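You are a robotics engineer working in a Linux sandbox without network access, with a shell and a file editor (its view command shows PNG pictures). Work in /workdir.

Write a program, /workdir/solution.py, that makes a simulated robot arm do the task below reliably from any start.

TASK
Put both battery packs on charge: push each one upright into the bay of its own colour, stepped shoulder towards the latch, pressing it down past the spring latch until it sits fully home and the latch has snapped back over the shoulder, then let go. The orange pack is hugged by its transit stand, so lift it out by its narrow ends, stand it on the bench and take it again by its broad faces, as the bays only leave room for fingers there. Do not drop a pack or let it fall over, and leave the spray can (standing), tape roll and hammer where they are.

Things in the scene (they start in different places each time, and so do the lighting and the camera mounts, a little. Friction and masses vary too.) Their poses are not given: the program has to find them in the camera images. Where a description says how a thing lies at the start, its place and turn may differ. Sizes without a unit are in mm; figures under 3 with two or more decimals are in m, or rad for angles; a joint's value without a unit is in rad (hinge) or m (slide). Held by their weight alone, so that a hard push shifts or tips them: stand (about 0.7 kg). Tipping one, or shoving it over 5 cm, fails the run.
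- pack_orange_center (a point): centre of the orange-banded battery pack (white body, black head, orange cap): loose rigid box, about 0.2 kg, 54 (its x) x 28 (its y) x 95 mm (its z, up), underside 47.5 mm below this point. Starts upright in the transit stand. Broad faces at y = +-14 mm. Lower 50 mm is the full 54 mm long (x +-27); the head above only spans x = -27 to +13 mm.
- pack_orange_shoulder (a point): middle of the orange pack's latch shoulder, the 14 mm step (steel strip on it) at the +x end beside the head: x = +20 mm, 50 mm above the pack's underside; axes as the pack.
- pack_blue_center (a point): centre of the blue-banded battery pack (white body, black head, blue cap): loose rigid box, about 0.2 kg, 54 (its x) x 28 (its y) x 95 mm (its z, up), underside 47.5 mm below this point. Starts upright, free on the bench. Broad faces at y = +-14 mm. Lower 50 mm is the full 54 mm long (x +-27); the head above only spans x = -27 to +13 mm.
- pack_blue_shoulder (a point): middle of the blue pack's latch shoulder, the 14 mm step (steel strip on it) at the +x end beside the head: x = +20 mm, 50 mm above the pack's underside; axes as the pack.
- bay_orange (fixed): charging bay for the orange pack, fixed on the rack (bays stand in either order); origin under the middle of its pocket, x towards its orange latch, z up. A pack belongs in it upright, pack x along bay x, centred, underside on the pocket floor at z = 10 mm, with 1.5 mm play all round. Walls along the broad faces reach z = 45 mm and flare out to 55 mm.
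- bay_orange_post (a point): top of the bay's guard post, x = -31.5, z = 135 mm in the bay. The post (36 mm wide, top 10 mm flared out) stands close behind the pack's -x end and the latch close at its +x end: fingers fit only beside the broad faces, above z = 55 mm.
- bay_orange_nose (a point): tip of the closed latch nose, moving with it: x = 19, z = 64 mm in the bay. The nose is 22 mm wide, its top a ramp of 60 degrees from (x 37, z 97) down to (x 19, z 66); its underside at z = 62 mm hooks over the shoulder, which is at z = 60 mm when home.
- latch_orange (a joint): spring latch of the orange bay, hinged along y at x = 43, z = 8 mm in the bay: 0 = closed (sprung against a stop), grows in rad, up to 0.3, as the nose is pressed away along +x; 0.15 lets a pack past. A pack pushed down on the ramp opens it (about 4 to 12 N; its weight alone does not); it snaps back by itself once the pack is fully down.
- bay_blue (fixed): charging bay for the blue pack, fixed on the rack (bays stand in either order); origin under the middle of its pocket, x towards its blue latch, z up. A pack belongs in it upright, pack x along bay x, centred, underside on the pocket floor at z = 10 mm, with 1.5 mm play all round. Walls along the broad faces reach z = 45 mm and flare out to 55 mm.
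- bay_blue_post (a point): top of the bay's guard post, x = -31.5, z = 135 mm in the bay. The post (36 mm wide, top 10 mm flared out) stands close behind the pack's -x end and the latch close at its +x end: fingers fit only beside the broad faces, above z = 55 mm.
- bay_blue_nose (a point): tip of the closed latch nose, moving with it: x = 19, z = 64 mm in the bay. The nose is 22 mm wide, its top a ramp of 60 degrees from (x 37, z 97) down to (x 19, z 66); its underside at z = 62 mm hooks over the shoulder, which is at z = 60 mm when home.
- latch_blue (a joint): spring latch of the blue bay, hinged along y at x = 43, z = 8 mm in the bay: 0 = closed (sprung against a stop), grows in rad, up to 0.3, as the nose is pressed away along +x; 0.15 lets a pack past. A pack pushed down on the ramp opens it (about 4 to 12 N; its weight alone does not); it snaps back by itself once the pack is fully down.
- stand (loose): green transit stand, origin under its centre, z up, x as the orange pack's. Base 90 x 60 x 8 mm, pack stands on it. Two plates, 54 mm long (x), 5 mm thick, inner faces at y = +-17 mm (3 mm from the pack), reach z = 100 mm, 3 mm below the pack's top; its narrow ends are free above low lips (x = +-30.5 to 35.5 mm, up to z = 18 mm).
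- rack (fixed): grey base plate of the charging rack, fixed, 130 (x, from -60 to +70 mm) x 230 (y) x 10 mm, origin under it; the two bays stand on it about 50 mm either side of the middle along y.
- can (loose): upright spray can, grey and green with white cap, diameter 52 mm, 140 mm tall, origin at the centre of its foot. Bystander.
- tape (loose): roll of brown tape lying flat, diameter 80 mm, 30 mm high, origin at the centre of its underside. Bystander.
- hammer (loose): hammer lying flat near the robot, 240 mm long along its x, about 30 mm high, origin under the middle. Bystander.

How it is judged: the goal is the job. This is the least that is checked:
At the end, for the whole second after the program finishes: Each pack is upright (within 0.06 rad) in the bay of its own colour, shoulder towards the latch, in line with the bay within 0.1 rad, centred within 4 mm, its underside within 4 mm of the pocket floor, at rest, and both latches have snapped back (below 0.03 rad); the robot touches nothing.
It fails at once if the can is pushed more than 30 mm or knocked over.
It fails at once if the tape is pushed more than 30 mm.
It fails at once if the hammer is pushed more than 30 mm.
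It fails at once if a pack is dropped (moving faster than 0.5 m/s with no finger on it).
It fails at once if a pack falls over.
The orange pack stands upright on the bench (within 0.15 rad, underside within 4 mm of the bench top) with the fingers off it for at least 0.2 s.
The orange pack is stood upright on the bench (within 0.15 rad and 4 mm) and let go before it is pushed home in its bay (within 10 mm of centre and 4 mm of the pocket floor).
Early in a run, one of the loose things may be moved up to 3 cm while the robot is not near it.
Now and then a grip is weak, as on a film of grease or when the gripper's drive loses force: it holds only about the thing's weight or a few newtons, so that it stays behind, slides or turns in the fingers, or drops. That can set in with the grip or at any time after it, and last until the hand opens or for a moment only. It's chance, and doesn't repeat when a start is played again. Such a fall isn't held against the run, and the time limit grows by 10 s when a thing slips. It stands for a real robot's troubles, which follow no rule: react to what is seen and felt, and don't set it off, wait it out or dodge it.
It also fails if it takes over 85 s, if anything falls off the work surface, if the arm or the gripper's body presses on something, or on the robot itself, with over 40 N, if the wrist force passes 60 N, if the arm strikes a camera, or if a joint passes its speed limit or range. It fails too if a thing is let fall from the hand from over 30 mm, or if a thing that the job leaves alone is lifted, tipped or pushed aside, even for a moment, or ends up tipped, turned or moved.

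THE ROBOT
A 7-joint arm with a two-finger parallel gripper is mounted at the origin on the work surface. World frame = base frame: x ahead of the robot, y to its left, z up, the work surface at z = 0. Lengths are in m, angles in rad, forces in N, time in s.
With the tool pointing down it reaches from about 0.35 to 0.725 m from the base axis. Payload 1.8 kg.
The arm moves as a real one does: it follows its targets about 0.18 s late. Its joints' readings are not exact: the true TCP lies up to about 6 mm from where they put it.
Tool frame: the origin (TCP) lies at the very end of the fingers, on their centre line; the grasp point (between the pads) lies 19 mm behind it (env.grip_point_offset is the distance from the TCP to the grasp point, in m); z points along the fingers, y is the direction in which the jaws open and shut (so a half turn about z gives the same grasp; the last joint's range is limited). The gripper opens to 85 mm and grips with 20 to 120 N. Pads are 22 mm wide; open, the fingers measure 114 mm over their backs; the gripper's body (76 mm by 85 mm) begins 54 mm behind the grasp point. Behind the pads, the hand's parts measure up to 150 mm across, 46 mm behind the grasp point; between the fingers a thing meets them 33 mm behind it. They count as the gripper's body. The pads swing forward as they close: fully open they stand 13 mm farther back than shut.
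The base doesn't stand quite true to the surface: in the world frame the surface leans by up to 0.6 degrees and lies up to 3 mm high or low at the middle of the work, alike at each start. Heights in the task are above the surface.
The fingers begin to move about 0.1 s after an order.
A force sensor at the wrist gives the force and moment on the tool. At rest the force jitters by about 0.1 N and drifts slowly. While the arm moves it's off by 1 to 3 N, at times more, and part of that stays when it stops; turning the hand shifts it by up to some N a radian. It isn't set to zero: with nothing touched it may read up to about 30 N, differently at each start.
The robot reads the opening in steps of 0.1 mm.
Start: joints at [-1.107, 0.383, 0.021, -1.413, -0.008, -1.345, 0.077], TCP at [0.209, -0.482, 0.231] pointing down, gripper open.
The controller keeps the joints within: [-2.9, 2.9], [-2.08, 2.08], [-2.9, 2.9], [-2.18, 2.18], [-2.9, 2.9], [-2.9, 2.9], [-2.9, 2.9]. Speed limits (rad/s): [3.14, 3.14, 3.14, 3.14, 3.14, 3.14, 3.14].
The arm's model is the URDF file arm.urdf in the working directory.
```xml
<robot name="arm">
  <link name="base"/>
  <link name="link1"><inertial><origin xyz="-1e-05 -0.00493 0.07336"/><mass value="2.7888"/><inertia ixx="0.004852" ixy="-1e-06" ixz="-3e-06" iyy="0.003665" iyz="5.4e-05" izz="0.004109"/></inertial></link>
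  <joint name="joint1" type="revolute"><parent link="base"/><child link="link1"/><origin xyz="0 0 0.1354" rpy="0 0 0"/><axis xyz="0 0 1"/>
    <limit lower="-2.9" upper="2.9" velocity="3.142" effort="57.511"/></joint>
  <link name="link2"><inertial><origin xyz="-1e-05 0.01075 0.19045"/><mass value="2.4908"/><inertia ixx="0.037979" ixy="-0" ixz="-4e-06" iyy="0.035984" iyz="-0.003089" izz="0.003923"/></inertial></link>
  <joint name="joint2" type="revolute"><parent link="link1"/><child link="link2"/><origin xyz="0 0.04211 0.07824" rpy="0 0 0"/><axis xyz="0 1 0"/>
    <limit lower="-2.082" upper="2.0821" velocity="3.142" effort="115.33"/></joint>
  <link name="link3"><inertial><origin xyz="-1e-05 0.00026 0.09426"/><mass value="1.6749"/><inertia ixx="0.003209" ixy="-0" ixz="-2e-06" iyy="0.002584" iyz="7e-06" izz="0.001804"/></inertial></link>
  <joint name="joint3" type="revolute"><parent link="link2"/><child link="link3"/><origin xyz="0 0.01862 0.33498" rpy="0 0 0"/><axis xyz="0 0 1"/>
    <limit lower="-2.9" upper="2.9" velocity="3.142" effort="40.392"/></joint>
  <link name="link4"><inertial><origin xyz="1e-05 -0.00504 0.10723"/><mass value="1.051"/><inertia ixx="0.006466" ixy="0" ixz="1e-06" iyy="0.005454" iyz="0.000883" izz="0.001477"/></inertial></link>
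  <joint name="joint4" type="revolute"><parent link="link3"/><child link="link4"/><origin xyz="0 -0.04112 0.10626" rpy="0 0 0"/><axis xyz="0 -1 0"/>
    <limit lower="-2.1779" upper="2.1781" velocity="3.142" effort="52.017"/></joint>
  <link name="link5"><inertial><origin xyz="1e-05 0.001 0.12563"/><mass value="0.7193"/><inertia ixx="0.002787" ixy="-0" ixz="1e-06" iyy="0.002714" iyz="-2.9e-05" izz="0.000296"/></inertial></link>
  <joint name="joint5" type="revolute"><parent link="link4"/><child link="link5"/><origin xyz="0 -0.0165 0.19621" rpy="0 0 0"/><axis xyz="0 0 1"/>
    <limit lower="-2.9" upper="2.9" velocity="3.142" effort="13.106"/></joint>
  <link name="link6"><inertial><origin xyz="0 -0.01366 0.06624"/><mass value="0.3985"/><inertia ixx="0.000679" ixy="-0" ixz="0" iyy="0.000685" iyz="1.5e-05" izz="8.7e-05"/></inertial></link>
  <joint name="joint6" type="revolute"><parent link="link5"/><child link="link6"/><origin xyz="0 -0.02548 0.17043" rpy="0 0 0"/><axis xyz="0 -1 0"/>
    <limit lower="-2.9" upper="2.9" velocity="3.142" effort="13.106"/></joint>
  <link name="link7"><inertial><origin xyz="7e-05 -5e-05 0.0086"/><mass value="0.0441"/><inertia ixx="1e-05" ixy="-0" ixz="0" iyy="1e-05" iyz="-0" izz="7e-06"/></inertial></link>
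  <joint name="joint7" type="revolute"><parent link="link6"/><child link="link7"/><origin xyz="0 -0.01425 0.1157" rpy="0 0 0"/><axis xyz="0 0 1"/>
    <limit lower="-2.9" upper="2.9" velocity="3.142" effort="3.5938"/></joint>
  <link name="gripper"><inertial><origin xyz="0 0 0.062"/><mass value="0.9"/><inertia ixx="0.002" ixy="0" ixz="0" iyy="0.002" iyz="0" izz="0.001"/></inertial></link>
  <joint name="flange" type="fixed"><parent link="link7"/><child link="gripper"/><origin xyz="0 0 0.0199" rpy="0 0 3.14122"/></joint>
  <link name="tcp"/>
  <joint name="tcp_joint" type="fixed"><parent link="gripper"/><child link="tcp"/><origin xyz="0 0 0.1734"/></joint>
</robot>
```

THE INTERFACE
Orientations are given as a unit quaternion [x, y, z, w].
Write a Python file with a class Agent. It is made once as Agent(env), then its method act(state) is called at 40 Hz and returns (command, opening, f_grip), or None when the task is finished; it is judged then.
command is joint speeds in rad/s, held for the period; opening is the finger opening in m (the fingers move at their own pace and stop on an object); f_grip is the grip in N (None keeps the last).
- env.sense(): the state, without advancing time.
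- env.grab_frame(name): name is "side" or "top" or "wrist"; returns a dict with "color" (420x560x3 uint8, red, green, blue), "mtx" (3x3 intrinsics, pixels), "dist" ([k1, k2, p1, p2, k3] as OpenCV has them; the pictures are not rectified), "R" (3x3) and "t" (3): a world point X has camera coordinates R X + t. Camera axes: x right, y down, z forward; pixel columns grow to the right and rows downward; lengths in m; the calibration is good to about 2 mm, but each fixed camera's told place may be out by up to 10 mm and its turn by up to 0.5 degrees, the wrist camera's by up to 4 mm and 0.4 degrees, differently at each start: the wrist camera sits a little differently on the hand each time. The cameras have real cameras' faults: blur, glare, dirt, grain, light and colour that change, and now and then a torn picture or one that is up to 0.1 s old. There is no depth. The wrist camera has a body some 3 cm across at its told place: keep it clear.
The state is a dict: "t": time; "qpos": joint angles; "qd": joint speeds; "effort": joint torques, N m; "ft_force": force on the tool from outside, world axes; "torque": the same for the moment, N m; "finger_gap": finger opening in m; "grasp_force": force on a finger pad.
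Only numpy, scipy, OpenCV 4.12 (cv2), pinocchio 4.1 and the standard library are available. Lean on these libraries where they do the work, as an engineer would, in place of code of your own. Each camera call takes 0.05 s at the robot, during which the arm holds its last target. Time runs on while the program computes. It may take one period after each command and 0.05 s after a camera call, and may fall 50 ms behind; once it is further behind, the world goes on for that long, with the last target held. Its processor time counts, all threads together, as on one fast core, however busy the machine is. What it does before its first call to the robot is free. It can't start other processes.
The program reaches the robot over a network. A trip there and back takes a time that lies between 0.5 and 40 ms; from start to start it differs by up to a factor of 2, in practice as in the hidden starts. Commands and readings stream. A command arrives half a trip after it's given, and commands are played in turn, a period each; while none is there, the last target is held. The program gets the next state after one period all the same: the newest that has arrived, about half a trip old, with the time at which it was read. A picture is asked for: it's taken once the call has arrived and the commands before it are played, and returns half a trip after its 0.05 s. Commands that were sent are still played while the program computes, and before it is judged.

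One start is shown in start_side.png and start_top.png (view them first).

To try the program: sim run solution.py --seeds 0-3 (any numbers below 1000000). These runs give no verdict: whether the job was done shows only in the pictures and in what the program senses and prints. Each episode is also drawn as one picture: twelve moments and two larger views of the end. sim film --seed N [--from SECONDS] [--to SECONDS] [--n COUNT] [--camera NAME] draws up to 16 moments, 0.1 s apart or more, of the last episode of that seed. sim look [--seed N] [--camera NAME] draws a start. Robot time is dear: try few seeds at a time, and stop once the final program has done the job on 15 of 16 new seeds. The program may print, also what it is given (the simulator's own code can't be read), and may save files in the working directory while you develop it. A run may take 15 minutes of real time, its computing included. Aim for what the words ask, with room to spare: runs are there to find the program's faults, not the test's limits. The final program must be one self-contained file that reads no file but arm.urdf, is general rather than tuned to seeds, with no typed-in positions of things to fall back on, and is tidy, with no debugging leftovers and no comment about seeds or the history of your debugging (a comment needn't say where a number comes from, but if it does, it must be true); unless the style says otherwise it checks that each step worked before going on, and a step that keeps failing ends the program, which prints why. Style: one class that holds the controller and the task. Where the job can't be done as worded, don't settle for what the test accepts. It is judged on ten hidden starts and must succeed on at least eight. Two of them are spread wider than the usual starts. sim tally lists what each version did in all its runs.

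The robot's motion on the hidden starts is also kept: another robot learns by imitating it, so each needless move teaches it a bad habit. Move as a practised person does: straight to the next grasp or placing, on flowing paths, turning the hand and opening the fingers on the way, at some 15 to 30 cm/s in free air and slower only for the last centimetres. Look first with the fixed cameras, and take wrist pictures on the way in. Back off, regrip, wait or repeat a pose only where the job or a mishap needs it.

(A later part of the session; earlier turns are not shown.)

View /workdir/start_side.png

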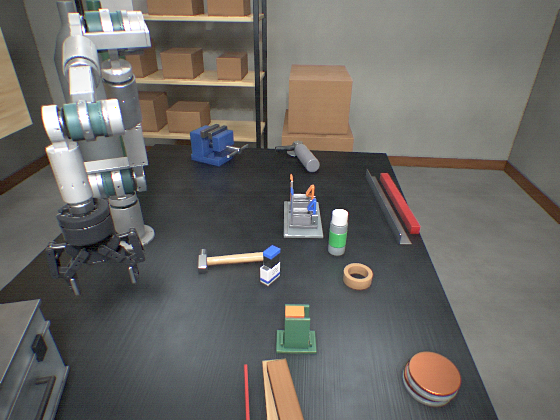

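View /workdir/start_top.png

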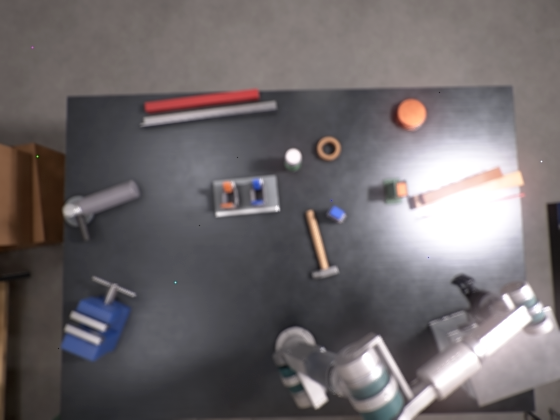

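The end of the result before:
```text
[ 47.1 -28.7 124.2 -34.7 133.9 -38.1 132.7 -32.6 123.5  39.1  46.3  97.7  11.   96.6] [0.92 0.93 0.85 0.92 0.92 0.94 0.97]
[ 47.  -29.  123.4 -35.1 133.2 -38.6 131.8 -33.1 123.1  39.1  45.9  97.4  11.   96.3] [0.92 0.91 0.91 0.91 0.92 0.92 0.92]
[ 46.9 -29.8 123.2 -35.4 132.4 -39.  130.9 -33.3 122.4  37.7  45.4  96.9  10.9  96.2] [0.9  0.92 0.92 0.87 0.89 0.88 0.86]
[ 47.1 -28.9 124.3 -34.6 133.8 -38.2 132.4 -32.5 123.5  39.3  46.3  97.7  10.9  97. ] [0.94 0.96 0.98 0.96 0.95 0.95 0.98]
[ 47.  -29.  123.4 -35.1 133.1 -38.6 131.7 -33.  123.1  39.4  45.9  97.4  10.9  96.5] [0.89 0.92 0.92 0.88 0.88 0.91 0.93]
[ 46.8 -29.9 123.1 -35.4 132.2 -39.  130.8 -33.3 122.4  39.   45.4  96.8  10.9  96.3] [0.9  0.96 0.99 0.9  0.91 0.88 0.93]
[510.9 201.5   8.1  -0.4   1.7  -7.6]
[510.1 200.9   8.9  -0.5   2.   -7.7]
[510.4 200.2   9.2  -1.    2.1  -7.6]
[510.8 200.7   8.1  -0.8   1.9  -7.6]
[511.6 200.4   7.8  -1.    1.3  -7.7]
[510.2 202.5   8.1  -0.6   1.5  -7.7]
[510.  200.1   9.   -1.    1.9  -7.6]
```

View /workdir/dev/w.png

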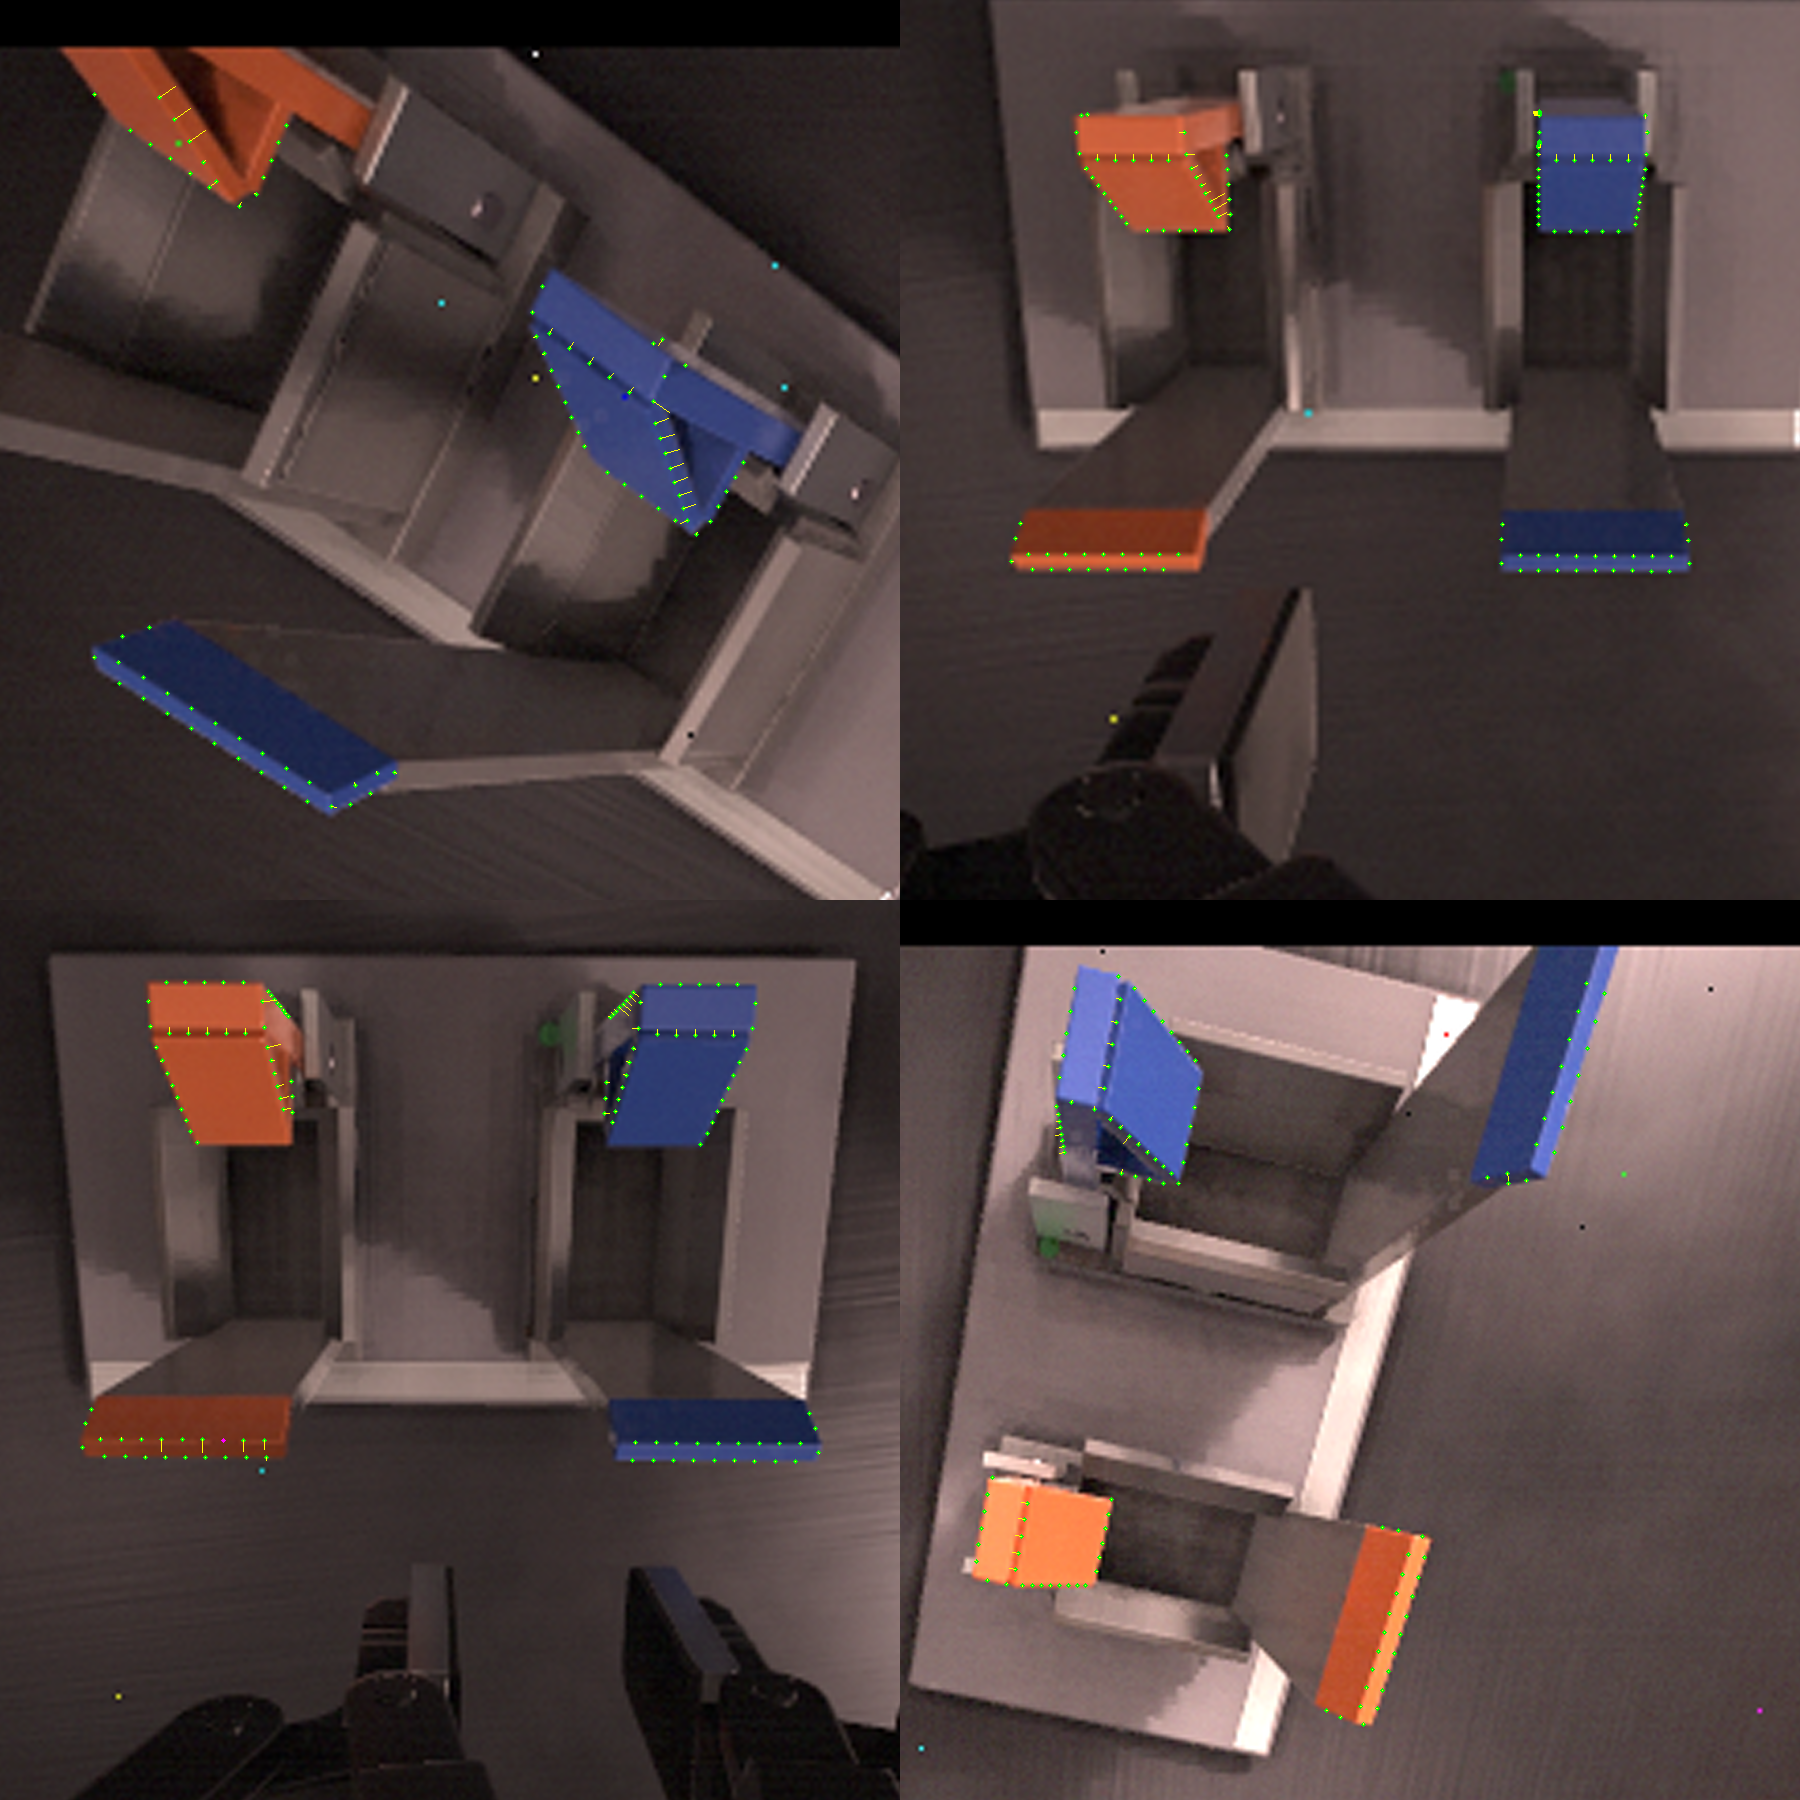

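```bash
cd /workdir; python3 - <<'E'
s=open('solution.py').read()
s=s.replace('''        face = face * 8 + paint
        hues = self.tone(PAINT, brightness=0)
        step = hues[paint[:, 2]] - hues[paint[:, 1]]
        coloured = norm(step, axis=1) > 0.1
        clean = ((face[:, 0] == face[:, 1]) & (face[:, 2] == face[:, 3]) & (face[:, 1] != face[:, 2])
''','''        hues = self.tone(PAINT, brightness=0)
        step = hues[paint[:, 2]] - hues[paint[:, 1]]
        coloured = norm(step, axis=1) > 0.1
        patch = paint + len(PAINT) * face * (~coloured[:, None] & model["creases"])
        clean = ((patch[:, 0] == patch[:, 1]) & (patch[:, 2] == patch[:, 3]) & (patch[:, 1] != patch[:, 2])
''')
s=s.replace("give=np.zeros_like(points))","give=np.zeros_like(points), creases=True)")
s=s.replace('''== ORANGE, 1, -1)
''','''== ORANGE, 1, -1)
        self.rack_model["creases"] = False
''')
s=s.replace("box(39, 46.5, y - 11, y + 11, 60, 98, colour)","box(39, 46.3, y - 11, y + 11, 60, 97.7, colour)").replace("box(39, 46.5,","box(39, 46.3,")
s=s.replace("box(-34.5, -28.5, y - 18, y + 18, 0, 124, GREY)","box(-34, -28.5, y - 18, y + 18, 0, 123, GREY)")
s=s.replace("RACK = ([0.01, 0.01, 0.005,","RACK = ([0.01, 0.01, 0.003,").replace("z=span(5, 5), yaw=span(4, 2)","z=span(4, 4), yaw=span(4, 2)")
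s=s.replace("GOOD_FIT = 0.6","GOOD_FIT, SURE_FIT = 0.65, 0.82").replace("GRIP_FORCE = 80.0","BROAD, NARROW = 28 * MM, 40 * MM             # the head's width between its broad faces and its narrow ends\nGRIP_FORCE = 80.0")

a=s.index('    def measure_pack(');b=s.index('    @staticmethod\n    def upright')
s=s[:a]+'''    def scenery(self, without=None):
        """The models that may hide part of a pack."""
        things = [(self.rack_model, self.rack)] + [(self.pack_model[c], self.bay(c) @ pose(z=POCKET_FLOOR))
                                                   for c in self.charging]
        return [thing for thing in things if thing[0] is not without]

    def measure_pack(self, view, colour):
        """Updates the pose of a pack that is not held; it may have been moved since it was last seen."""
        if self.in_bay(colour, self.packs[colour]):
            quality, T, _ = self.fit(view, self.pack_model[colour], self.packs[colour], *BETWEEN_PADS[BROAD],
                                     self.scenery())
        else:
            quality, T = yield from self.fit_standing(view, colour)
        if quality < GOOD_FIT:
            return None
        self.packs[colour] = T
        if self.in_stand(colour):
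            self.stand = T
        return T

    def fit_standing(self, view, colour):
        in_stand = self.in_stand(colour)
        model = self.stand_model if in_stand else self.pack_model[colour]

        def fit_from(T, turn=0.0):
            guess = pose(*T[:2, 3], self.bench + in_stand * STAND_FLOOR, heading(T))
            return self.fit(view, model, self.turned(guess, [turn])[0], *STANDING)[:2]

        best = fit_from(self.packs[colour])
        guess = pose(*best[1][:2, 3], self.bench + in_stand * STAND_FLOOR, heading(self.packs[colour]))
        for turns, radius in (([0, -20, 20], 0.05), (span(90, 15), 0.015)):
            if best[0] < SURE_FIT:
                yield from self.breathe()
                _, guess = yield from self.search([view], model, self.turned(guess, np.radians(turns)), radius)
                best = max(best, fit_from(guess), key=first)
        if colour not in self.facing_known and best[0] > 0.5:
            # The cap looks the same either way round: only the shoulder tells which way the pack faces.
            yield from self.breathe()
            reverse = fit_from(best[1], np.pi)
            if reverse[0] > best[0]:
                best = max(best, fit_from(reverse[1], np.pi), key=first)
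            if abs(best[0] - reverse[0]) > 0.05 and max(best[0], reverse[0]) > SURE_FIT:
                best = max(best, reverse, key=first)
                self.facing_known.add(colour)
        return best

    def measure_rack(self, view):
        others = self.scenery(self.rack_model) + [(self.pack_model[self.held_colour], view["hand"] @ self.held)]
        guess = pose(*self.rack[:2, 3], self.bench + RACK_TOP, heading(self.rack))
        best = self.fit(view, self.rack_model, guess, *RACK, others)
        if best[0] < GOOD_FIT:
            yield from self.breathe()
            turns = [guess @ pose(yaw=turn) for turn in (0, -0.08, 0.08)]
            _, guess = yield from self.search([view], self.rack_model, turns, 0.03)
            best = max(best, self.fit(view, self.rack_model, guess, *RACK, others), key=first)
        quality, T, widening = best
        if quality < GOOD_FIT:
            return None
        self.rack = T
        self.set_rack(self.orange_y + widening)
        return T

    def measure_held(self, view, others=()):
        """Updates the held pack's pose in the hand, where it can slide along the pads and turn on them."""
        model, guess = self.pack_model[self.held_colour], view["hand"] @ self.held
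        spread, slips = BETWEEN_PADS[self.held_width]
        best = self.fit(view, model, guess, spread, slips[np.abs(slips / spread).max(1) < 1.0], others)
        if best[0] < 0.88:
            yield from self.breathe()
            slipped = self.fit(view, model, guess, spread, slips, others)
            if slipped[0] > best[0] + 0.08:
                best = slipped
        if best[0] < GOOD_FIT:
            return None
        self.held = inv(view["hand"]) @ best[1]
        return best[1]

    def latch_angle(self, view, colour, pack):
        """How far the latch stands open, or NaN if it can't be made out."""
        quality, _, angle = self.fit(view, self.latch_model[colour], self.bay(colour), *LATCH,
                                     [(self.pack_model[colour], pack)])
        return angle if quality > 0.55 else np.nan

'''+s[b:]
s=s.replace('''HELD_BROAD = ([0.003, 0.001, 0.003, 0.008, 0.015, 0.008, 1.0],
              trials(x=span(8, 1), z=span(24, 2), pitch=span(8, 2)))
HELD_NARROW = ([0.001, 0.003, 0.003, 0.015, 0.008, 0.008, 1.0],
               trials(y=span(8, 1), z=span(24, 2), roll=span(8, 2)))
''','''BETWEEN_PADS = {BROAD: ([0.0025, 0.001, 0.0025, 0.008, 0.012, 0.008, 1.0],
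                        trials(x=span(10, 1), z=span(24, 2), pitch=span(8, 2))),
                NARROW: ([0.001, 0.0025, 0.0025, 0.012, 0.008, 0.008, 1.0],
                         trials(y=span(10, 1), z=span(24, 2), roll=span(8, 2)))}
''')
s=s.replace('''        self.rack_model = self.orange_y = None
''','''        self.empty_stand_model = self.solid(self.stand_prisms(), False)
        self.latch_model = {c: self.solid(self.latch_prisms(c)) for c in NAMES}
        for latch in self.latch_model.values():
            latch["give"] = np.cross([0, 1, 0], latch["points"] - LATCH_HINGE)
        self.rack_model = self.orange_y = None
''').replace("RACK_TOP = 10 * MM\n","RACK_TOP = 10 * MM\nLATCH_HINGE = np.array([43, 0, 8]) * MM\n")
s=s.replace('''        self.packs = {}                          # poses of the packs that stand outside the bays
        self.in_stand = True                     # whether the orange pack is still in its stand
''','''        self.bench = 0.0                         # the bench's height, as last measured
        self.packs = {}                          # where each pack stands, or stood before it was gripped
        self.facing_known = set()                # packs whose shoulder the wrist camera has told apart
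        self.charging = []                       # packs that are latched in their bays
        self.orange_stood = False                # whether the orange pack has stood free on the bench
''').replace("self.held_colour = self.held_width = None","self.held_colour = self.held_width = None\n        self.firm_at = 0.0                       # when the grip was last felt to be firm")
s=s.replace('''        self.forces = self.forces[-7:]''','''        if state["grasp_force"] > GRIP_FORCE / 2 or self.held is None:
            self.firm_at = state["t"]
        self.forces = self.forces[-7:]''')
s=s.replace('''    def bay(self, colour):
        return self.rack @ pose(y=self.orange_y if colour == ORANGE else -self.orange_y)
''','''    def bay(self, colour):
        return self.rack @ pose(y=self.orange_y if colour == ORANGE else -self.orange_y)

    def in_bay(self, colour, pack):
        x, y, z = (inv(self.bay(colour)) @ pack)[:3, 3]
        return np.hypot(x, y) < 0.015 and z < POST_TOP and lean(pack) < 0.3

    def in_stand(self, colour):
        pack = self.packs[colour]
        return colour == ORANGE and norm(pack[:2, 3] - self.stand[:2, 3]) < 0.015 and lean(pack) < 0.3
''')
s=s.replace('''        return things + [(T[:2, 3], 0.03, T[2, 3] + PACK_HEIGHT) for c, T in self.packs.items() if c != without]''',
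'''        for colour, T in self.packs.items():
            if colour != without and (self.held is None or colour != self.held_colour):
                corners = transform(T, self.pack_model[colour]["corners"])
                middle = transform(T, np.array([0, 0, PACK_HEIGHT / 2]))[:2]
                things.append((middle, norm(corners[:, :2] - middle, axis=1).max(), corners[:, 2].max()))
        return things''')

a=s.index('    def wait(')
s=s[:a]+'''    def wait(self, done, what, timeout=6.0, max_force=30.0, firm=False):
        """Lets periods pass until done(), watching the grip and the wrist force."""
        deadline = self.state["t"] + timeout
        while not done():
            if self.held is not None and self.state["finger_gap"] < self.held_width - 6 * MM:
                self.held = None
                raise RuntimeError(f"the pack slipped out while {what}")
            if firm and self.state["t"] > self.firm_at + 0.2:
                raise RuntimeError(f"the grip went weak while {what}")
            if norm(self.force()) > max_force:
                raise RuntimeError(f"the hand met something while {what}")
            if self.state["t"] > deadline:
                raise RuntimeError(f"time ran out while {what}")
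            yield

    def pause(self, seconds):
        end = self.state["t"] + seconds
        yield from self.wait(lambda: self.state["t"] >= end, "pausing", max_force=np.inf)

    def let_go(self, opening):
        self.packs[self.held_colour] = self.hand @ self.held
        self.opening, self.held = opening, None
        yield from self.wait(lambda: self.state["finger_gap"] > self.held_width + 7 * MM, "letting go", 2.0, np.inf)

    # ---------------------------------------------------------------- taking a pack

    def approach(self, hover, visible, measure, what):
        """Travels to hover(), which wrist pictures taken on the way refine until two of them agree."""
        self.aim(hover())
        yield from self.wait(lambda: self.off_goal() < 0.03 or self.off_goal() < 0.14 and visible(), what, firm=True)
        last, misses = None, 0
        for _ in range(7):
            near = self.off_goal() < 0.008
            if (yield from measure(self.picture("wrist"))) is None:
                misses += 1
                if misses == 4:
                    break
            else:
                self.aim(hover())
                if near and last is not None and (np.abs(self.goal - last)[:4] < [0.004, 0.004, 0.005, 0.06]).all():
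                    yield from self.wait(lambda: norm(self.goal[:2] - self.ref[:2]) < 1.5 * MM, what)
                    return
                last = self.goal.copy()
            yield
            yield from self.wait(lambda: self.off_goal() < (0.04 if last is None and misses == 1 else 0.008), what)
        raise RuntimeError(f"there was no steady view while {what}")

    def grip_pose(self, colour, width):
        """The hand's pose on a pack's head. On the broad faces the camera looks at the shoulder."""
        pack = self.upright(self.packs[colour])
        if self.in_bay(colour, pack):
            return self.bay(colour) @ pose(-MM, 0, pack[2, 3] - self.rack[2, 3] + GRIP_HEIGHT) @ DOWN
        if width == BROAD:
            return pack @ pose(-MM, 0, GRIP_HEIGHT) @ DOWN
        grips = [pack @ pose(HEAD_X, 0, GRIP_HEIGHT, turn) @ DOWN for turn in (-np.pi / 2, np.pi / 2)]
        return min(grips, key=lambda grip: abs(self.yaw_for(grip) - self.goal[3]))

    def room_for(self, colour, width):
        """The least distance between the other things and the fingers, links and body of the hand at a pack."""
        hand = self.grip_pose(colour, width)
        parts = (0.0, 0.014, width / 2 + 0.026), (0.042, 0.02, 0.07), (0.07, 0.038, 0.043)
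        room = np.inf
        for centre, radius, top in self.obstacles(without=colour):
            offset = np.abs((centre - hand[:2, 3]) @ hand[:2, :2])
            room = min([room] + [norm(np.maximum(offset - half, 0)) - radius
                                 for rise, *half in parts if GRIP_HEIGHT + rise < top + 3 * MM])
        return room

    def take(self, colour, width):
        """Grips an upright pack's head, from above or from where the fingers already are."""
        offset = self.hand[:3, 3] - self.grip_pose(colour, width)[:3, 3]
        if norm(offset[:2]) < 0.012 and offset[2] < 0.022 and lean(self.hand @ DOWN) < 0.15:
            yield from self.shift_round(colour, width)
        else:
            yield from self.reach_down(colour, width)
        if not self.in_bay(colour, self.packs[colour]):
            self.bench = self.packs[colour][2, 3] - self.in_stand(colour) * STAND_FLOOR
        yield from self.close_on(colour, width)

    def reach_down(self, colour, width):
        what = f"reaching for the {NAMES[colour]} pack"
        self.opening = width + 0.018
        rise = PACK_HEIGHT - GRIP_HEIGHT + 0.012
        yield from self.approach(lambda: pose(z=rise) @ self.grip_pose(colour, width),
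                                 lambda: self.in_view(self.pack_model[colour], self.packs[colour]),
                                 lambda view: self.measure_pack(view, colour), what)
        self.zero_force()
        self.aim(self.grip_pose(colour, width), 0.09)
        yield from self.wait(lambda: self.hand[2, 3] < self.goal[2] + 5 * MM, what, max_force=9.0)

    def shift_round(self, colour, width):
        """Moves the open fingers round the head of the pack just let go, to a new grip."""
        what = f"changing the grip on the {NAMES[colour]} pack"
        grip = self.grip_pose(colour, width)
        if abs(wrap(heading(grip) - heading(self.hand))) > 0.3:
            self.opening = 0.068
            yield from self.wait(lambda: self.state["finger_gap"] > 0.054, what)
        self.zero_force()
        self.aim(grip, 0.06)
        yield from self.wait(lambda: self.off_goal() < 0.012, what, max_force=14.0)
        self.opening = min(self.opening, width + 0.018)
        for _ in range(2):
            if (yield from self.measure_pack(self.picture("wrist"), colour)) is not None:
                break
            yield from self.pause(0.1)
        else:
            raise RuntimeError(f"the {NAMES[colour]} pack is not where it was let go")
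        self.aim(self.grip_pose(colour, width), 0.06)
        yield from self.wait(lambda: self.off_goal() < 0.003 and abs(self.hand[2, 3] - self.goal[2]) < 0.004,
                             what, max_force=14.0)

    def close_on(self, colour, width):
        self.opening, gaps = 0.0, []

        def closed():
            gaps.append(self.state["finger_gap"])
            return len(gaps) > 8 and gaps[-3] - gaps[-1] < 0.3 * MM and gaps[0] - gaps[-1] > 2 * MM

        yield from self.wait(closed, "closing the fingers", 2.0, 45.0)
        if abs(gaps[-1] - width) > 4 * MM:
            raise RuntimeError(f"the fingers closed to {gaps[-1] / MM:.0f} mm, not on the {NAMES[colour]} pack")
        # The pads centre the head and square it to the jaws.
        held = inv(self.hand) @ self.packs[colour]
        head = transform(held, np.array([HEAD_X, 0, GRIP_HEIGHT]))
        across = held[:3, 0 if width == NARROW else 1]
        held[:3, :3] = pin.exp3(np.cross(across, [0, np.sign(across[1]), 0])) @ held[:3, :3]
        held[:3, 3] = head * [1, 0, 1] - held[:3, :3] @ [HEAD_X, 0, GRIP_HEIGHT]
        self.held, self.held_colour, self.held_width = held, colour, width

    # ---------------------------------------------------------------- standing a pack on the bench

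    def free_spot(self, colour):
        """The place on the way to the pack's bay that leaves room for standing it and turning the hand."""
        points = np.dstack([CELLS, np.full(CELLS.shape[:2], 0.015)])
        busy = np.zeros(CELLS.shape[:2], bool)
        for view in self.views:
            busy |= self.sample(view["busy"], self.project(view, points)) > 0.5
        room = cv2.distanceTransform(np.uint8(~busy), cv2.DIST_L2, 5) * CELL - 0.03
        room = np.minimum(room, self.distance_to_rack() - 0.03)
        for centre, radius, top in self.obstacles():
            room = np.minimum(room, norm(CELLS - centre, axis=2) - radius - (0.075 if top > 0.11 else 0.052))
        way = norm(CELLS - self.hand[:2, 3], axis=2) + norm(CELLS - self.bay(colour)[:2, 3], axis=2)
        cost = way + 15 * np.maximum(0.05 - room, 0) - 0.3 * np.minimum(room, 0.08)
        cost[(CELL_RADIUS < 0.39) | (CELL_RADIUS > 0.68)] = np.inf
        best = np.unravel_index(cost.argmin(), cost.shape)
        if room[best] < 0.012:
            raise RuntimeError("there is no free spot on the bench")
        return pose(*CELLS[best], self.bench, heading(self.rack))

    def set_down(self, place, what):
        """Lowers the held pack on to a place, creeping over the last millimetres until it bears, and lets go."""
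        self.zero_force()
        self.aim(place @ inv(self.held), CREEP)
        height = self.goal[2]
        self.goal[2] -= 0.012

        def step():
            self.z_speed = np.interp(self.ref[2] - height, [3 * MM, 0.03], [CREEP, 0.16])
            bearing = 4.5 if self.hand[2, 3] < height + 8 * MM else 8.0
            return self.force()[2] > bearing or self.hand[2, 3] < height - 9 * MM

        yield from self.wait(step, what)
        self.halt()
        if self.hand[2, 3] > height + 0.015:
            raise RuntimeError(f"something was in the way while {what}")
        # Without a felt touch the pack has slid up between weak fingers, and so it stands all the same.
        slid = min(0.0, self.hand[2, 3] - height + 4 * MM)
        self.held = inv(self.hand) @ pose(z=-slid) @ self.hand @ self.held
        yield from self.let_go(self.held_width + 0.028)

    def stand_on_bench(self, colour):
        """Carries the held pack to a free spot and stands it there, facing like its bay."""
        what = f"standing the {NAMES[colour]} pack on the bench"
        place = self.free_spot(colour)
        self.aim(pose(z=0.03) @ place @ inv(self.held))
        yield from self.wait(lambda: self.over(self.packs[colour]) is False or self.off_goal() < 0.03, what, firm=True)
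        yield from self.wait(lambda: norm(self.goal[:2] - self.ref[:2]) < 0.03, what)
        yield from self.measure_held(self.picture("wrist"))
        self.aim(pose(z=0.03) @ place @ inv(self.held))
        yield from self.wait(lambda: norm((self.goal - self.ref)[:2]) < 0.004 and self.off_goal() < 0.04, what)
        yield from self.set_down(place, what)
        self.orange_stood |= colour == ORANGE

    def over(self, place):
        """Whether the held pack is still headed for a point right above a place."""
        return bool(norm(self.ref[:2] - (place @ inv(self.held))[:2, 3]) < 0.012)

    # ---------------------------------------------------------------- putting a pack in its bay

    def carry_to_bay(self, colour):
        def hover():
            return self.bay(colour) @ pose(z=POST_TOP + 0.012) @ inv(self.held)

        def measure(view):
            if (yield from self.measure_held(view)) is None:
                return None
            yield from self.breathe()
            return (yield from self.measure_rack(view))

        what = f"carrying the {NAMES[colour]} pack to its bay"
        yield from self.approach(hover, lambda: self.in_view(self.rack_model, self.rack), measure, what)

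    def press_home(self, colour):
        """Presses the held pack down its bay, giving way sideways, until it bears on the pocket floor."""
        what = f"pressing the {NAMES[colour]} pack home"
        bay, dodge = self.bay(colour), np.zeros(2)
        home = (bay @ pose(z=POCKET_FLOOR) @ inv(self.held))[2, 3]
        self.zero_force()

        def step():
            force, height = self.force(), POCKET_FLOOR + self.ref[2] - home
            sideways = force[:2] @ bay[:2, :2]
            dodge[:] += 0.8 * MM * DT * np.sign(sideways) * np.maximum(np.abs(sideways) - [5, 3], 0)
            speed = np.interp(height, [POCKET_FLOOR + 2 * MM, POCKET_FLOOR + 0.014, RAMP + 0.005, RAMP + 0.025],
                              [CREEP, 0.06, 0.06, 0.1])
            self.aim(bay @ pose(*dodge, height) @ inv(self.held), speed * np.clip((22 - force[2]) / 12, 0.1, 1))
            self.goal[2] = home - 0.01
            return force[2] > (12 if self.hand[2, 3] < home + 4 * MM else 22) or self.hand[2, 3] < home - 5 * MM

        yield from self.wait(step, what, 8.0, 40.0)
        bears = self.force()[2] > 12
        self.halt()
        view, hang = self.picture("wrist"), self.held[2, 3]
        yield from self.measure_held(view, self.scenery())
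        pack = view["hand"] @ self.held
        height, angle = (inv(bay) @ pack)[2, 3] - POCKET_FLOOR, self.latch_angle(view, colour, pack)
        latched = angle < 0.05 and height < 0.012 or np.isnan(angle) and bears and height < 0.005
        if not latched and bears and self.held[2, 3] > hang - 0.006:
            raise RuntimeError(f"the pack jammed while {what}")
        yield from self.let_go(0.042)
        if not latched:
            raise RuntimeError(f"the pack slid in the fingers while {what}")
        del self.packs[colour]
        self.charging.append(colour)

    # ---------------------------------------------------------------- mishaps

    def recover(self, colour):
        """Gets back to a state to go on from: the pack's pose known, or the pack firmly held over its bay."""
        self.halt(lifting=True)
        if self.held is not None:
            yield from self.pause(0.25)
            yield from self.measure_held(self.picture("wrist"), [(self.empty_stand_model, self.stand)])
            if self.over(self.packs[colour]) and not self.in_bay(colour, self.packs[colour]):
                yield from self.set_down(self.packs[colour], "putting the pack back")
            elif self.state["t"] > self.firm_at + 0.2 or self.held_width == NARROW:
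                self.firm_at = np.inf
                yield from self.stand_on_bench(colour)
        elif self.state["finger_gap"] < BROAD + 5 * MM or not self.in_bay(colour, self.packs[colour]):
            yield from self.look_for(colour)

    def look_for(self, colour):
        self.opening = max(self.opening, 0.05)
        self.goal[2], self.z_speed = max(self.goal[2], self.clear_height(self.goal[None, :2])[0] + 0.03), 0.15
        yield from self.wait(lambda: self.hand[2, 3] > self.goal[2] - 0.005, "backing off", max_force=np.inf)
        yield from self.pause(0.3)
        if (yield from self.measure_pack(self.picture("wrist"), colour)) is None:
            raise RuntimeError("lost")

    # ---------------------------------------------------------------- the task

    def survey(self):
        yield from self.take_overview()
        self.calibrate_mount()
        stand_score, self.stand = yield from self.find_stand()
        rack_score, self.rack = yield from self.find_rack()
        blue_score, blue = yield from self.find_blue()
        can_score, self.can = yield from self.find_can()
        self.packs = {ORANGE: self.stand, BLUE: blue}

    def put_on_charge(self, colour):
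        if self.held is None and self.in_bay(colour, self.packs[colour]):
            yield from self.take(colour, BROAD)
        else:
            if self.held is None:
                hemmed_in = self.room_for(colour, BROAD) < min(0.008, self.room_for(colour, NARROW))
                if self.in_stand(colour) or hemmed_in:
                    yield from self.take(colour, NARROW)
                    yield from self.stand_on_bench(colour)
                yield from self.take(colour, BROAD)
            yield from self.carry_to_bay(colour)
        yield from self.press_home(colour)

    def charge(self, colour):
        for attempt in range(TRIES):
            try:
                if attempt:
                    yield from self.recover(colour)
                yield from self.put_on_charge(colour)
                return
            except RuntimeError as trouble:
                print(f"{self.state['t']:.1f} s: {trouble}")
        raise RuntimeError(f"the {NAMES[colour]} pack is not on charge after {TRIES} tries")

'''+s[s.index('    def run(self):'):]
s=s.replace('''    def halt(self):
        """Stops where the hand is, which also takes the pressure off a contact."""
        self.ref[2] = self.hand[2, 3]
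''','''    def halt(self):
        """Stops the reference. If it leads the hand downwards it is taken back, to relieve a contact."""
        self.ref[2] = max(self.ref[2], self.hand[2, 3])
''').replace("self.halt(lifting=True)","self.halt()")
open('solution.py','w').write(s)
E
sed -i 's/def fit(s,view,model,prior,spread,others=(),\*a,\*\*k):/def fit(s,view,model,prior,spread,tr,others=()):/; s/r=super().fit(view,model,prior,spread,others,\*a,\*\*k)/r=super().fit(view,model,prior,spread,tr,others)/' dev/wrap.txt
dev/go.sh 0,1,2,4; python3 dev/msg.py 0 1 2 4
```

```text
seed 0: ran (25.72 s, 0.05 s of it while the program computed)
  peaks (forces smoothed over 0.04 s; joint_speed as a share of its limit): {'wrist_N': 17.86, 'joint_speed': 0.7}
seed 1: ran (27.21 s, 0.07 s of it while the program computed)
  peaks (forces smoothed over 0.04 s; joint_speed as a share of its limit): {'wrist_N': 16.75, 'joint_speed': 0.59}
seed 2: ran (25.89 s, 0.07 s of it while the program computed)
  peaks (forces smoothed over 0.04 s; joint_speed as a share of its limit): {'wrist_N': 21.68, 'joint_speed': 0.59}
seed 4: ran (31.63 s, 0.09 s of it while the program computed)
  peaks (forces smoothed over 0.04 s; joint_speed as a share of its limit): {'wrist_N': 19.44, 'joint_speed': 0.71}
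seed 0 drawn, picture: /workdir/pics/film_29_0.png
seed 1 drawn, picture: /workdir/pics/film_29_1.png
seed 2 drawn, picture: /workdir/pics/film_29_2.png
seed 4 drawn, picture: /workdir/pics/film_29_4.png
4 run
== seed 0
1.07 reaching for the orange pack
2.10   fit 3 stand q=0.90 [503.9, -339.7, 6.9, 0.7, -0.5, 24.9] give 0.0000 off 134.8 z 183
2.22   fit 3 stand q=0.57 [490.3, -346.6, 9.3, -1.0, 0.3, -155.0] give 0.0000 off 102.2 z 175
2.77   fit 4 stand q=0.90 [503.1, -341.5, 7.7, 0.5, 0.6, 25.0] give 0.0000 off 7.9 z 145
3.67 closing the fingers
4.02 standing the orange pack on the bench
5.67   fit 5 orange(hand) q=0.95 [0.3, 7.1, -66.4, 0.3, -0.1, 90.0] give 0.0000 off 89.1 z 156
7.23 letting go
7.46 changing the grip on the orange pack
8.66   fit 6 orange q=0.91 [476.0, -54.3, -1.9, -0.4, 0.8, -16.3] give 0.0000 off 11.4 z 60
9.07 closing the fingers
9.43 carrying the orange pack to its bay
10.35   fit 7 orange(hand) q=0.90 [1.2, -0.2, -64.9, 0.0, 0.5, 0.1] give 0.0000 off 133.6 z 211
10.47   fit 7 rack q=0.95 [587.3, 170.0, 8.7, -0.0, 0.2, -17.9] give 0.0007 off 105.9 z 236
11.03   fit 8 orange(hand) q=0.87 [1.3, -0.0, -64.8, 0.0, 0.6, 0.2] give 0.0000 off 7.4 z 251
11.14   fit 8 orange(hand) q=0.87 [1.3, -0.0, -64.8, 0.0, 0.6, 0.2] give 0.0000 off 4.0 z 244
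11.17   fit 8 rack q=1.00 [587.4, 171.0, 6.3, 0.1, 0.1, -18.0] give -0.0003 off 2.4 z 243
11.17 pressing the orange pack home
13.97   fit 9 orange(hand) q=0.98 [-0.2, -0.0, -64.7, 0.1, 1.5, 0.2] give 0.0000 off 1.8 z 80
13.97   fit 9 other q=0.69 [572.4, 123.7, 6.0, 0.1, 0.2, -18.0] give 0.0071 off 1.8 z 80
13.97 letting go
14.77 reaching for the blue pack
16.09   fit 12 blue q=0.97 [584.9, -141.1, -2.8, 0.2, 1.1, 59.9] give 0.0000 off 36.6 z 150
16.21   fit 12 blue q=0.77 [578.6, -152.2, -1.8, -0.1, -0.6, -120.6] give 0.0000 off 17.3 z 145
16.31   fit 13 blue q=0.95 [585.8, -138.6, 0.2, 0.3, 0.3, 60.6] give 0.0000 off 7.9 z 142
17.27 closing the fingers
17.62 carrying the blue pack to its bay
19.12   fit 14 blue(hand) q=0.95 [-0.9, 0.2, -66.9, -0.0, 1.1, -0.0] give 0.0000 off 137.4 z 251
19.25   fit 14 rack q=0.99 [590.2, 180.9, 7.0, 0.2, 0.2, -19.6] give 0.0003 off 98.4 z 251
19.77   fit 15 blue(hand) q=0.86 [-1.2, 0.1, -68.0, -0.1, 0.8, -0.1] give 0.0000 off 6.7 z 249
19.89   fit 15 blue(hand) q=0.86 [-1.2, 0.1, -68.0, -0.1, 0.8, -0.1] give 0.0000 off 3.6 z 244
19.92   fit 15 rack q=0.97 [588.4, 171.3, 9.1, 0.4, 0.5, -17.6] give -0.0003 off 2.5 z 243
20.19   fit 16 blue(hand) q=0.88 [-1.2, 0.1, -68.2, -0.1, 0.8, -0.1] give 0.0000 off 7.8 z 229
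20.31   fit 16 blue(hand) q=0.88 [-1.2, 0.1, -68.2, -0.1, 0.8, -0.1] give 0.0000 off 2.8 z 227
20.31   fit 16 rack q=1.00 [588.2, 171.0, 8.7, 0.1, 0.6, -17.5] give -0.0001 off 2.8 z 227
20.31 pressing the blue pack home
23.31   fit 17 blue(hand) q=0.90 [-1.4, 0.1, -67.2, -0.0, 1.1, 0.1] give 0.0000 off 1.5 z 83
23.31   fit 17 other q=0.43 [603.2, 218.3, 8.8, 0.1, 0.6, -17.5] give 0.0141 off 1.5 z 83
23.31 letting go
23.62 leaving
24.38 mount [3.0, -1.7, 1.9, 0.0, 0.0, 0.0] half spacing -49.659
== seed 1
1.26 reaching for the orange pack
2.81   fit 3 stand q=0.90 [572.9, -332.3, 4.8, 0.7, -0.0, -24.8] give 0.0000 off 55.9 z 163
2.92   fit 3 stand q=0.54 [560.6, -326.1, 3.4, -0.7, 0.1, 154.8] give 0.0000 off 28.6 z 158
3.17   fit 4 stand q=0.90 [572.7, -333.3, 5.5, 0.4, 0.5, -24.9] give 0.0000 off 7.8 z 148
4.10 closing the fingers
4.42 standing the orange pack on the bench
6.33   fit 5 orange(hand) q=0.90 [1.1, 6.9, -64.8, -0.5, 0.0, 90.0] give 0.0000 off 87.0 z 179
7.76 letting go
7.96 changing the grip on the orange pack
9.13   fit 6 orange q=0.99 [515.2, 30.0, -2.2, -0.1, 1.3, 15.8] give 0.0000 off 11.4 z 59
9.49 closing the fingers
9.82 carrying the orange pack to its bay
10.72   fit 7 orange(hand) q=0.93 [1.7, 0.5, -64.0, -0.1, 1.1, 0.0] give 0.0000 off 125.2 z 206
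10.82   fit 7 rack q=0.98 [551.2, 252.9, 10.1, -0.1, 0.8, 16.4] give -0.0007 off 104.5 z 231
11.35   fit 8 orange(hand) q=0.98 [1.7, 0.2, -65.2, -0.1, 0.8, 0.1] give 0.0000 off 7.2 z 254
11.46   fit 8 rack q=1.00 [552.2, 253.1, 7.9, -0.4, 0.3, 16.0] give -0.0006 off 5.1 z 247
11.48 pressing the orange pack home
14.53   fit 9 orange(hand) q=0.97 [1.8, 0.2, -63.3, -0.2, 1.2, 0.1] give 0.0000 off 1.3 z 79
14.53   fit 9 other q=0.91 [566.7, 204.0, 7.9, -0.5, 0.3, 16.1] give 0.0198 off 1.3 z 79
14.53 letting go
15.33 reaching for the blue pack
17.11   fit 12 blue q=0.91 [596.3, -165.8, 1.7, 0.9, 0.1, -172.0] give 0.0000 off 138.5 z 154
17.22   fit 12 blue q=0.86 [609.8, -164.0, 0.9, -0.8, 0.0, 7.7] give 0.0000 off 108.5 z 152
17.77   fit 13 blue q=0.90 [596.7, -163.0, -0.9, 0.1, 0.3, -172.8] give 0.0000 off 7.8 z 138
18.70 closing the fingers
19.02 carrying the blue pack to its bay
21.15   fit 14 blue(hand) q=0.95 [1.1, 0.6, -64.8, 0.0, -0.1, 0.1] give 0.0000 off 132.4 z 253
21.26   fit 14 rack q=1.00 [551.4, 253.8, 7.4, -0.1, 0.5, 15.8] give 0.0008 off 95.4 z 253
21.71   fit 15 blue(hand) q=0.98 [0.8, 0.6, -67.2, 0.1, -0.7, 0.3] give 0.0000 off 6.5 z 247
21.82   fit 15 rack q=0.98 [552.8, 254.3, 8.1, -0.1, 0.2, 16.4] give -0.0005 off 2.6 z 241
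21.82 pressing the blue pack home
24.82   fit 16 blue(hand) q=0.84 [2.6, 0.4, -63.1, 0.1, -0.5, 0.3] give 0.0000 off 0.6 z 81
24.93   fit 16 blue(hand) q=0.90 [2.9, 0.3, -62.9, 0.1, -0.6, 0.3] give 0.0000 off 0.6 z 81
24.93   fit 16 other q=0.75 [538.5, 303.2, 7.9, -0.1, 0.3, 16.4] give 0.0108 off 0.6 z 81
24.93 letting go
25.12 leaving
25.88 mount [2.1, 2.0, 0.9, 0.0, 0.0, 0.0] half spacing -51.115
== seed 2
1.08 reaching for the orange pack
2.23   fit 3 stand q=0.82 [517.2, -321.7, 6.3, 0.8, 0.4, 32.2] give 0.0000 off 133.6 z 178
2.38   fit 3 stand q=0.83 [517.2, -321.7, 6.1, 0.8, 0.4, 32.2] give 0.0000 off 94.0 z 170
2.40   fit 3 stand q=0.51 [506.1, -329.1, 8.1, -1.0, 0.3, -148.0] give 0.0000 off 87.3 z 169
2.77   fit 4 orange q=0.73 [518.3, -321.6, 4.8, 0.0, 0.0, 31.0] give 0.0000 off 7.6 z 149
2.94   fit 4 orange q=0.73 [518.4, -321.7, 5.1, 0.1, 0.1, 31.0] give 0.0000 off 1.9 z 137
3.09   fit 4 orange q=0.73 [518.3, -321.5, 4.7, 0.1, 0.0, 30.9] give 0.0000 off 2.7 z 128
3.82 closing the fingers
4.17 standing the orange pack on the bench
5.97   fit 5 orange(hand) q=0.99 [-0.1, 6.7, -65.9, -0.1, -0.0, 90.2] give 0.0000 off 84.7 z 151
7.57 letting go
7.79 changing the grip on the orange pack
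8.99   fit 6 orange q=0.95 [565.9, -0.3, -3.6, -0.6, 0.7, -15.9] give 0.0000 off 10.8 z 57
9.37 closing the fingers
9.72 carrying the orange pack to its bay
10.92   fit 7 orange(hand) q=0.89 [1.6, -0.4, -64.5, 0.0, 0.3, 0.0] give 0.0000 off 68.0 z 250
11.03   fit 7 rack q=0.93 [485.7, 214.3, 3.9, 0.1, 0.3, -16.3] give -0.0004 off 34.8 z 254
11.36   fit 8 orange(hand) q=0.90 [1.7, -0.5, -64.3, -0.1, 0.3, 0.0] give 0.0000 off 6.0 z 246
11.47   fit 8 rack q=1.00 [485.9, 214.1, 4.3, -0.3, 0.1, -15.8] give 0.0001 off 4.5 z 236
11.47 pressing the orange pack home
14.07   fit 9 orange(hand) q=0.83 [0.7, -0.4, -64.2, -0.1, 1.0, 0.1] give 0.0000 off 1.7 z 80
14.19   fit 9 orange(hand) q=0.95 [-0.5, -0.4, -64.4, -0.1, 1.7, 0.0] give 0.0000 off 1.7 z 80
14.19   fit 9 other q=0.89 [472.4, 166.3, 4.3, -0.4, 0.2, -15.7] give 0.0052 off 1.7 z 80
14.19 letting go
14.91 reaching for the blue pack
16.08   fit 12 blue q=0.88 [445.2, -138.0, -7.0, 0.0, 0.6, 23.7] give 0.0000 off 107.2 z 157
16.20   fit 12 blue q=0.59 [434.4, -141.6, -4.1, 0.0, -0.1, -155.7] give 0.0000 off 72.8 z 154
16.65   fit 13 blue q=0.95 [448.4, -133.0, 0.5, 0.1, 0.0, 23.8] give 0.0000 off 5.5 z 136
16.77   fit 14 blue q=0.97 [448.6, -132.9, 0.9, 0.2, -0.2, 24.6] give 0.0000 off 4.7 z 124
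17.76 closing the fingers
18.11 carrying the blue pack to its bay
19.71   fit 15 blue(hand) q=1.00 [-0.7, -0.0, -66.3, -0.1, 1.3, -0.2] give 0.0000 off 136.3 z 248
19.83   fit 15 rack q=0.98 [486.5, 214.8, 6.4, 0.2, 0.2, -16.0] give 0.0009 off 99.6 z 248
20.38   fit 16 blue(hand) q=0.94 [-1.0, -0.1, -66.5, -0.2, 1.3, -0.3] give 0.0000 off 7.9 z 245
20.51   fit 16 rack q=0.97 [487.4, 215.1, 10.8, 0.3, 0.5, -15.8] give -0.0011 off 3.7 z 238
20.56 pressing the blue pack home
23.48   fit 17 blue(hand) q=0.93 [-2.0, -0.1, -66.9, -0.2, 1.7, -0.4] give 0.0000 off 1.1 z 83
23.48   fit 17 other q=0.57 [500.7, 263.7, 11.3, 0.3, 0.5, -15.8] give 0.0392 off 1.1 z 83
23.48 letting go
23.80 leaving
24.55 mount [3.9, -0.8, 0.7, 0.0, 0.0, 0.0] half spacing -50.455
== seed 4
1.70 reaching for the orange pack
2.77   fit 3 stand q=0.94 [496.1, -290.0, 6.7, 0.9, 0.3, 32.7] give 0.0000 off 136.2 z 181
2.89   fit 3 stand q=0.60 [485.4, -297.0, 7.5, -1.0, 0.5, -147.4] give 0.0000 off 103.9 z 174
3.47   fit 4 stand q=0.95 [496.0, -292.0, 7.3, 0.7, 1.1, 32.6] give 0.0000 off 6.7 z 144
4.36 closing the fingers
4.71 standing the orange pack on the bench
5.83   fit 5 orange(hand) q=0.97 [0.7, 6.6, -65.8, 0.4, -0.1, 90.0] give 0.0000 off 98.8 z 189
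7.41 letting go
7.63 changing the grip on the orange pack
8.81   fit 6 orange q=0.90 [360.3, -325.9, -0.4, -0.2, 0.7, -13.9] give 0.0000 off 11.9 z 62
9.21 closing the fingers
9.56 carrying the orange pack to its bay
11.53   fit 7 orange(hand) q=0.90 [1.6, -0.5, -64.7, 0.1, 0.5, 0.1] give 0.0000 off 136.1 z 256
11.65   fit 7 rack q=1.00 [517.8, 210.7, 8.8, -0.5, 1.0, -13.3] give 0.0014 off 103.6 z 256
12.22   fit 8 orange(hand) q=0.85 [1.5, -0.4, -64.4, 0.1, 0.7, 0.1] give 0.0000 off 7.8 z 250
12.34   fit 8 orange(hand) q=0.85 [1.5, -0.4, -64.4, 0.1, 0.7, 0.1] give 0.0000 off 3.3 z 242
12.37   fit 8 rack q=0.99 [519.6, 210.6, 8.7, -0.6, 0.5, -13.6] give -0.0002 off 3.8 z 240
12.37 pressing the orange pack home
15.29   fit 9 orange(hand) q=0.80 [1.2, -0.4, -64.4, 0.1, 0.9, 0.1] give 0.0000 off 1.8 z 80
15.41   fit 9 orange(hand) q=0.91 [-0.7, -0.4, -64.8, 0.1, 2.0, 0.1] give 0.0000 off 1.9 z 80
15.41   fit 9 other q=0.79 [508.3, 163.6, 9.1, -0.7, 0.5, -13.6] give 0.0148 off 1.9 z 80
15.41 letting go
16.12 reaching for the blue pack
17.82   fit 12 blue q=0.79 [510.9, -137.0, -4.7, 0.0, -0.8, 158.1] give 0.0000 off 134.5 z 156
17.99   fit 12 blue q=0.79 [513.3, -134.9, -8.1, 0.1, -0.8, 157.9] give 0.0000 off 94.6 z 152
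18.14   fit 12 blue q=0.76 [511.1, -137.1, -5.1, 0.0, -0.8, 158.1] give 0.0000 off 72.1 z 149
18.17   fit 12 blue q=0.80 [527.7, -140.6, -8.9, -0.0, 0.0, -22.2] give 0.0000 off 67.5 z 148
18.17   fit 12 blue q=0.79 [513.1, -135.0, -8.0, 0.2, -0.8, 158.0] give 0.0000 off 67.5 z 148
22.09   fit 13 blue q=0.98 [508.3, -133.6, -0.5, 0.3, -0.1, 157.0] give 0.0000 off 7.6 z 99
22.21   fit 13 blue q=0.78 [521.8, -138.9, -0.8, -0.1, -0.1, -23.3] give 0.0000 off 5.4 z 99
22.23   fit 14 blue q=0.97 [508.4, -133.6, -0.7, 0.3, -0.2, 157.1] give 0.0000 off 7.2 z 99
23.38 closing the fingers
23.73 carrying the blue pack to its bay
25.62   fit 15 blue(hand) q=0.87 [0.1, 0.3, -65.4, -0.0, 0.0, 0.1] give 0.0000 off 134.8 z 252
25.75   fit 15 blue(hand) q=0.87 [0.1, 0.3, -65.4, -0.0, 0.0, 0.1] give 0.0000 off 95.8 z 252
25.77   fit 15 rack q=0.97 [520.2, 212.1, 7.9, -0.3, 0.4, -13.5] give -0.0002 off 88.6 z 252
26.30   fit 16 blue(hand) q=0.87 [0.1, -0.0, -65.5, -0.0, -0.2, 0.1] give 0.0000 off 8.0 z 243
26.43   fit 16 blue(hand) q=0.86 [0.1, -0.0, -65.6, 0.0, -0.2, 0.1] give 0.0000 off 6.7 z 233
26.45   fit 16 rack q=0.99 [521.0, 211.2, 7.8, -0.3, 0.2, -13.2] give 0.0003 off 6.8 z 231
26.45 pressing the blue pack home
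29.20   fit 17 blue(hand) q=0.84 [-1.0, -0.0, -66.5, 0.0, 0.3, 0.2] give 0.0000 off 1.0 z 82
29.32   fit 17 blue(hand) q=0.84 [-1.0, -0.0, -66.5, 0.0, 0.2, 0.2] give 0.0000 off 1.3 z 82
29.32   fit 17 other q=0.62 [532.5, 259.0, 7.2, -0.4, 0.3, -13.2] give 0.0140 off 1.3 z 82
29.32 letting go
29.54 leaving
30.29 mount [-0.2, -0.2, -2.0, 0.0, 0.0, 0.0] half spacing -48.676
```

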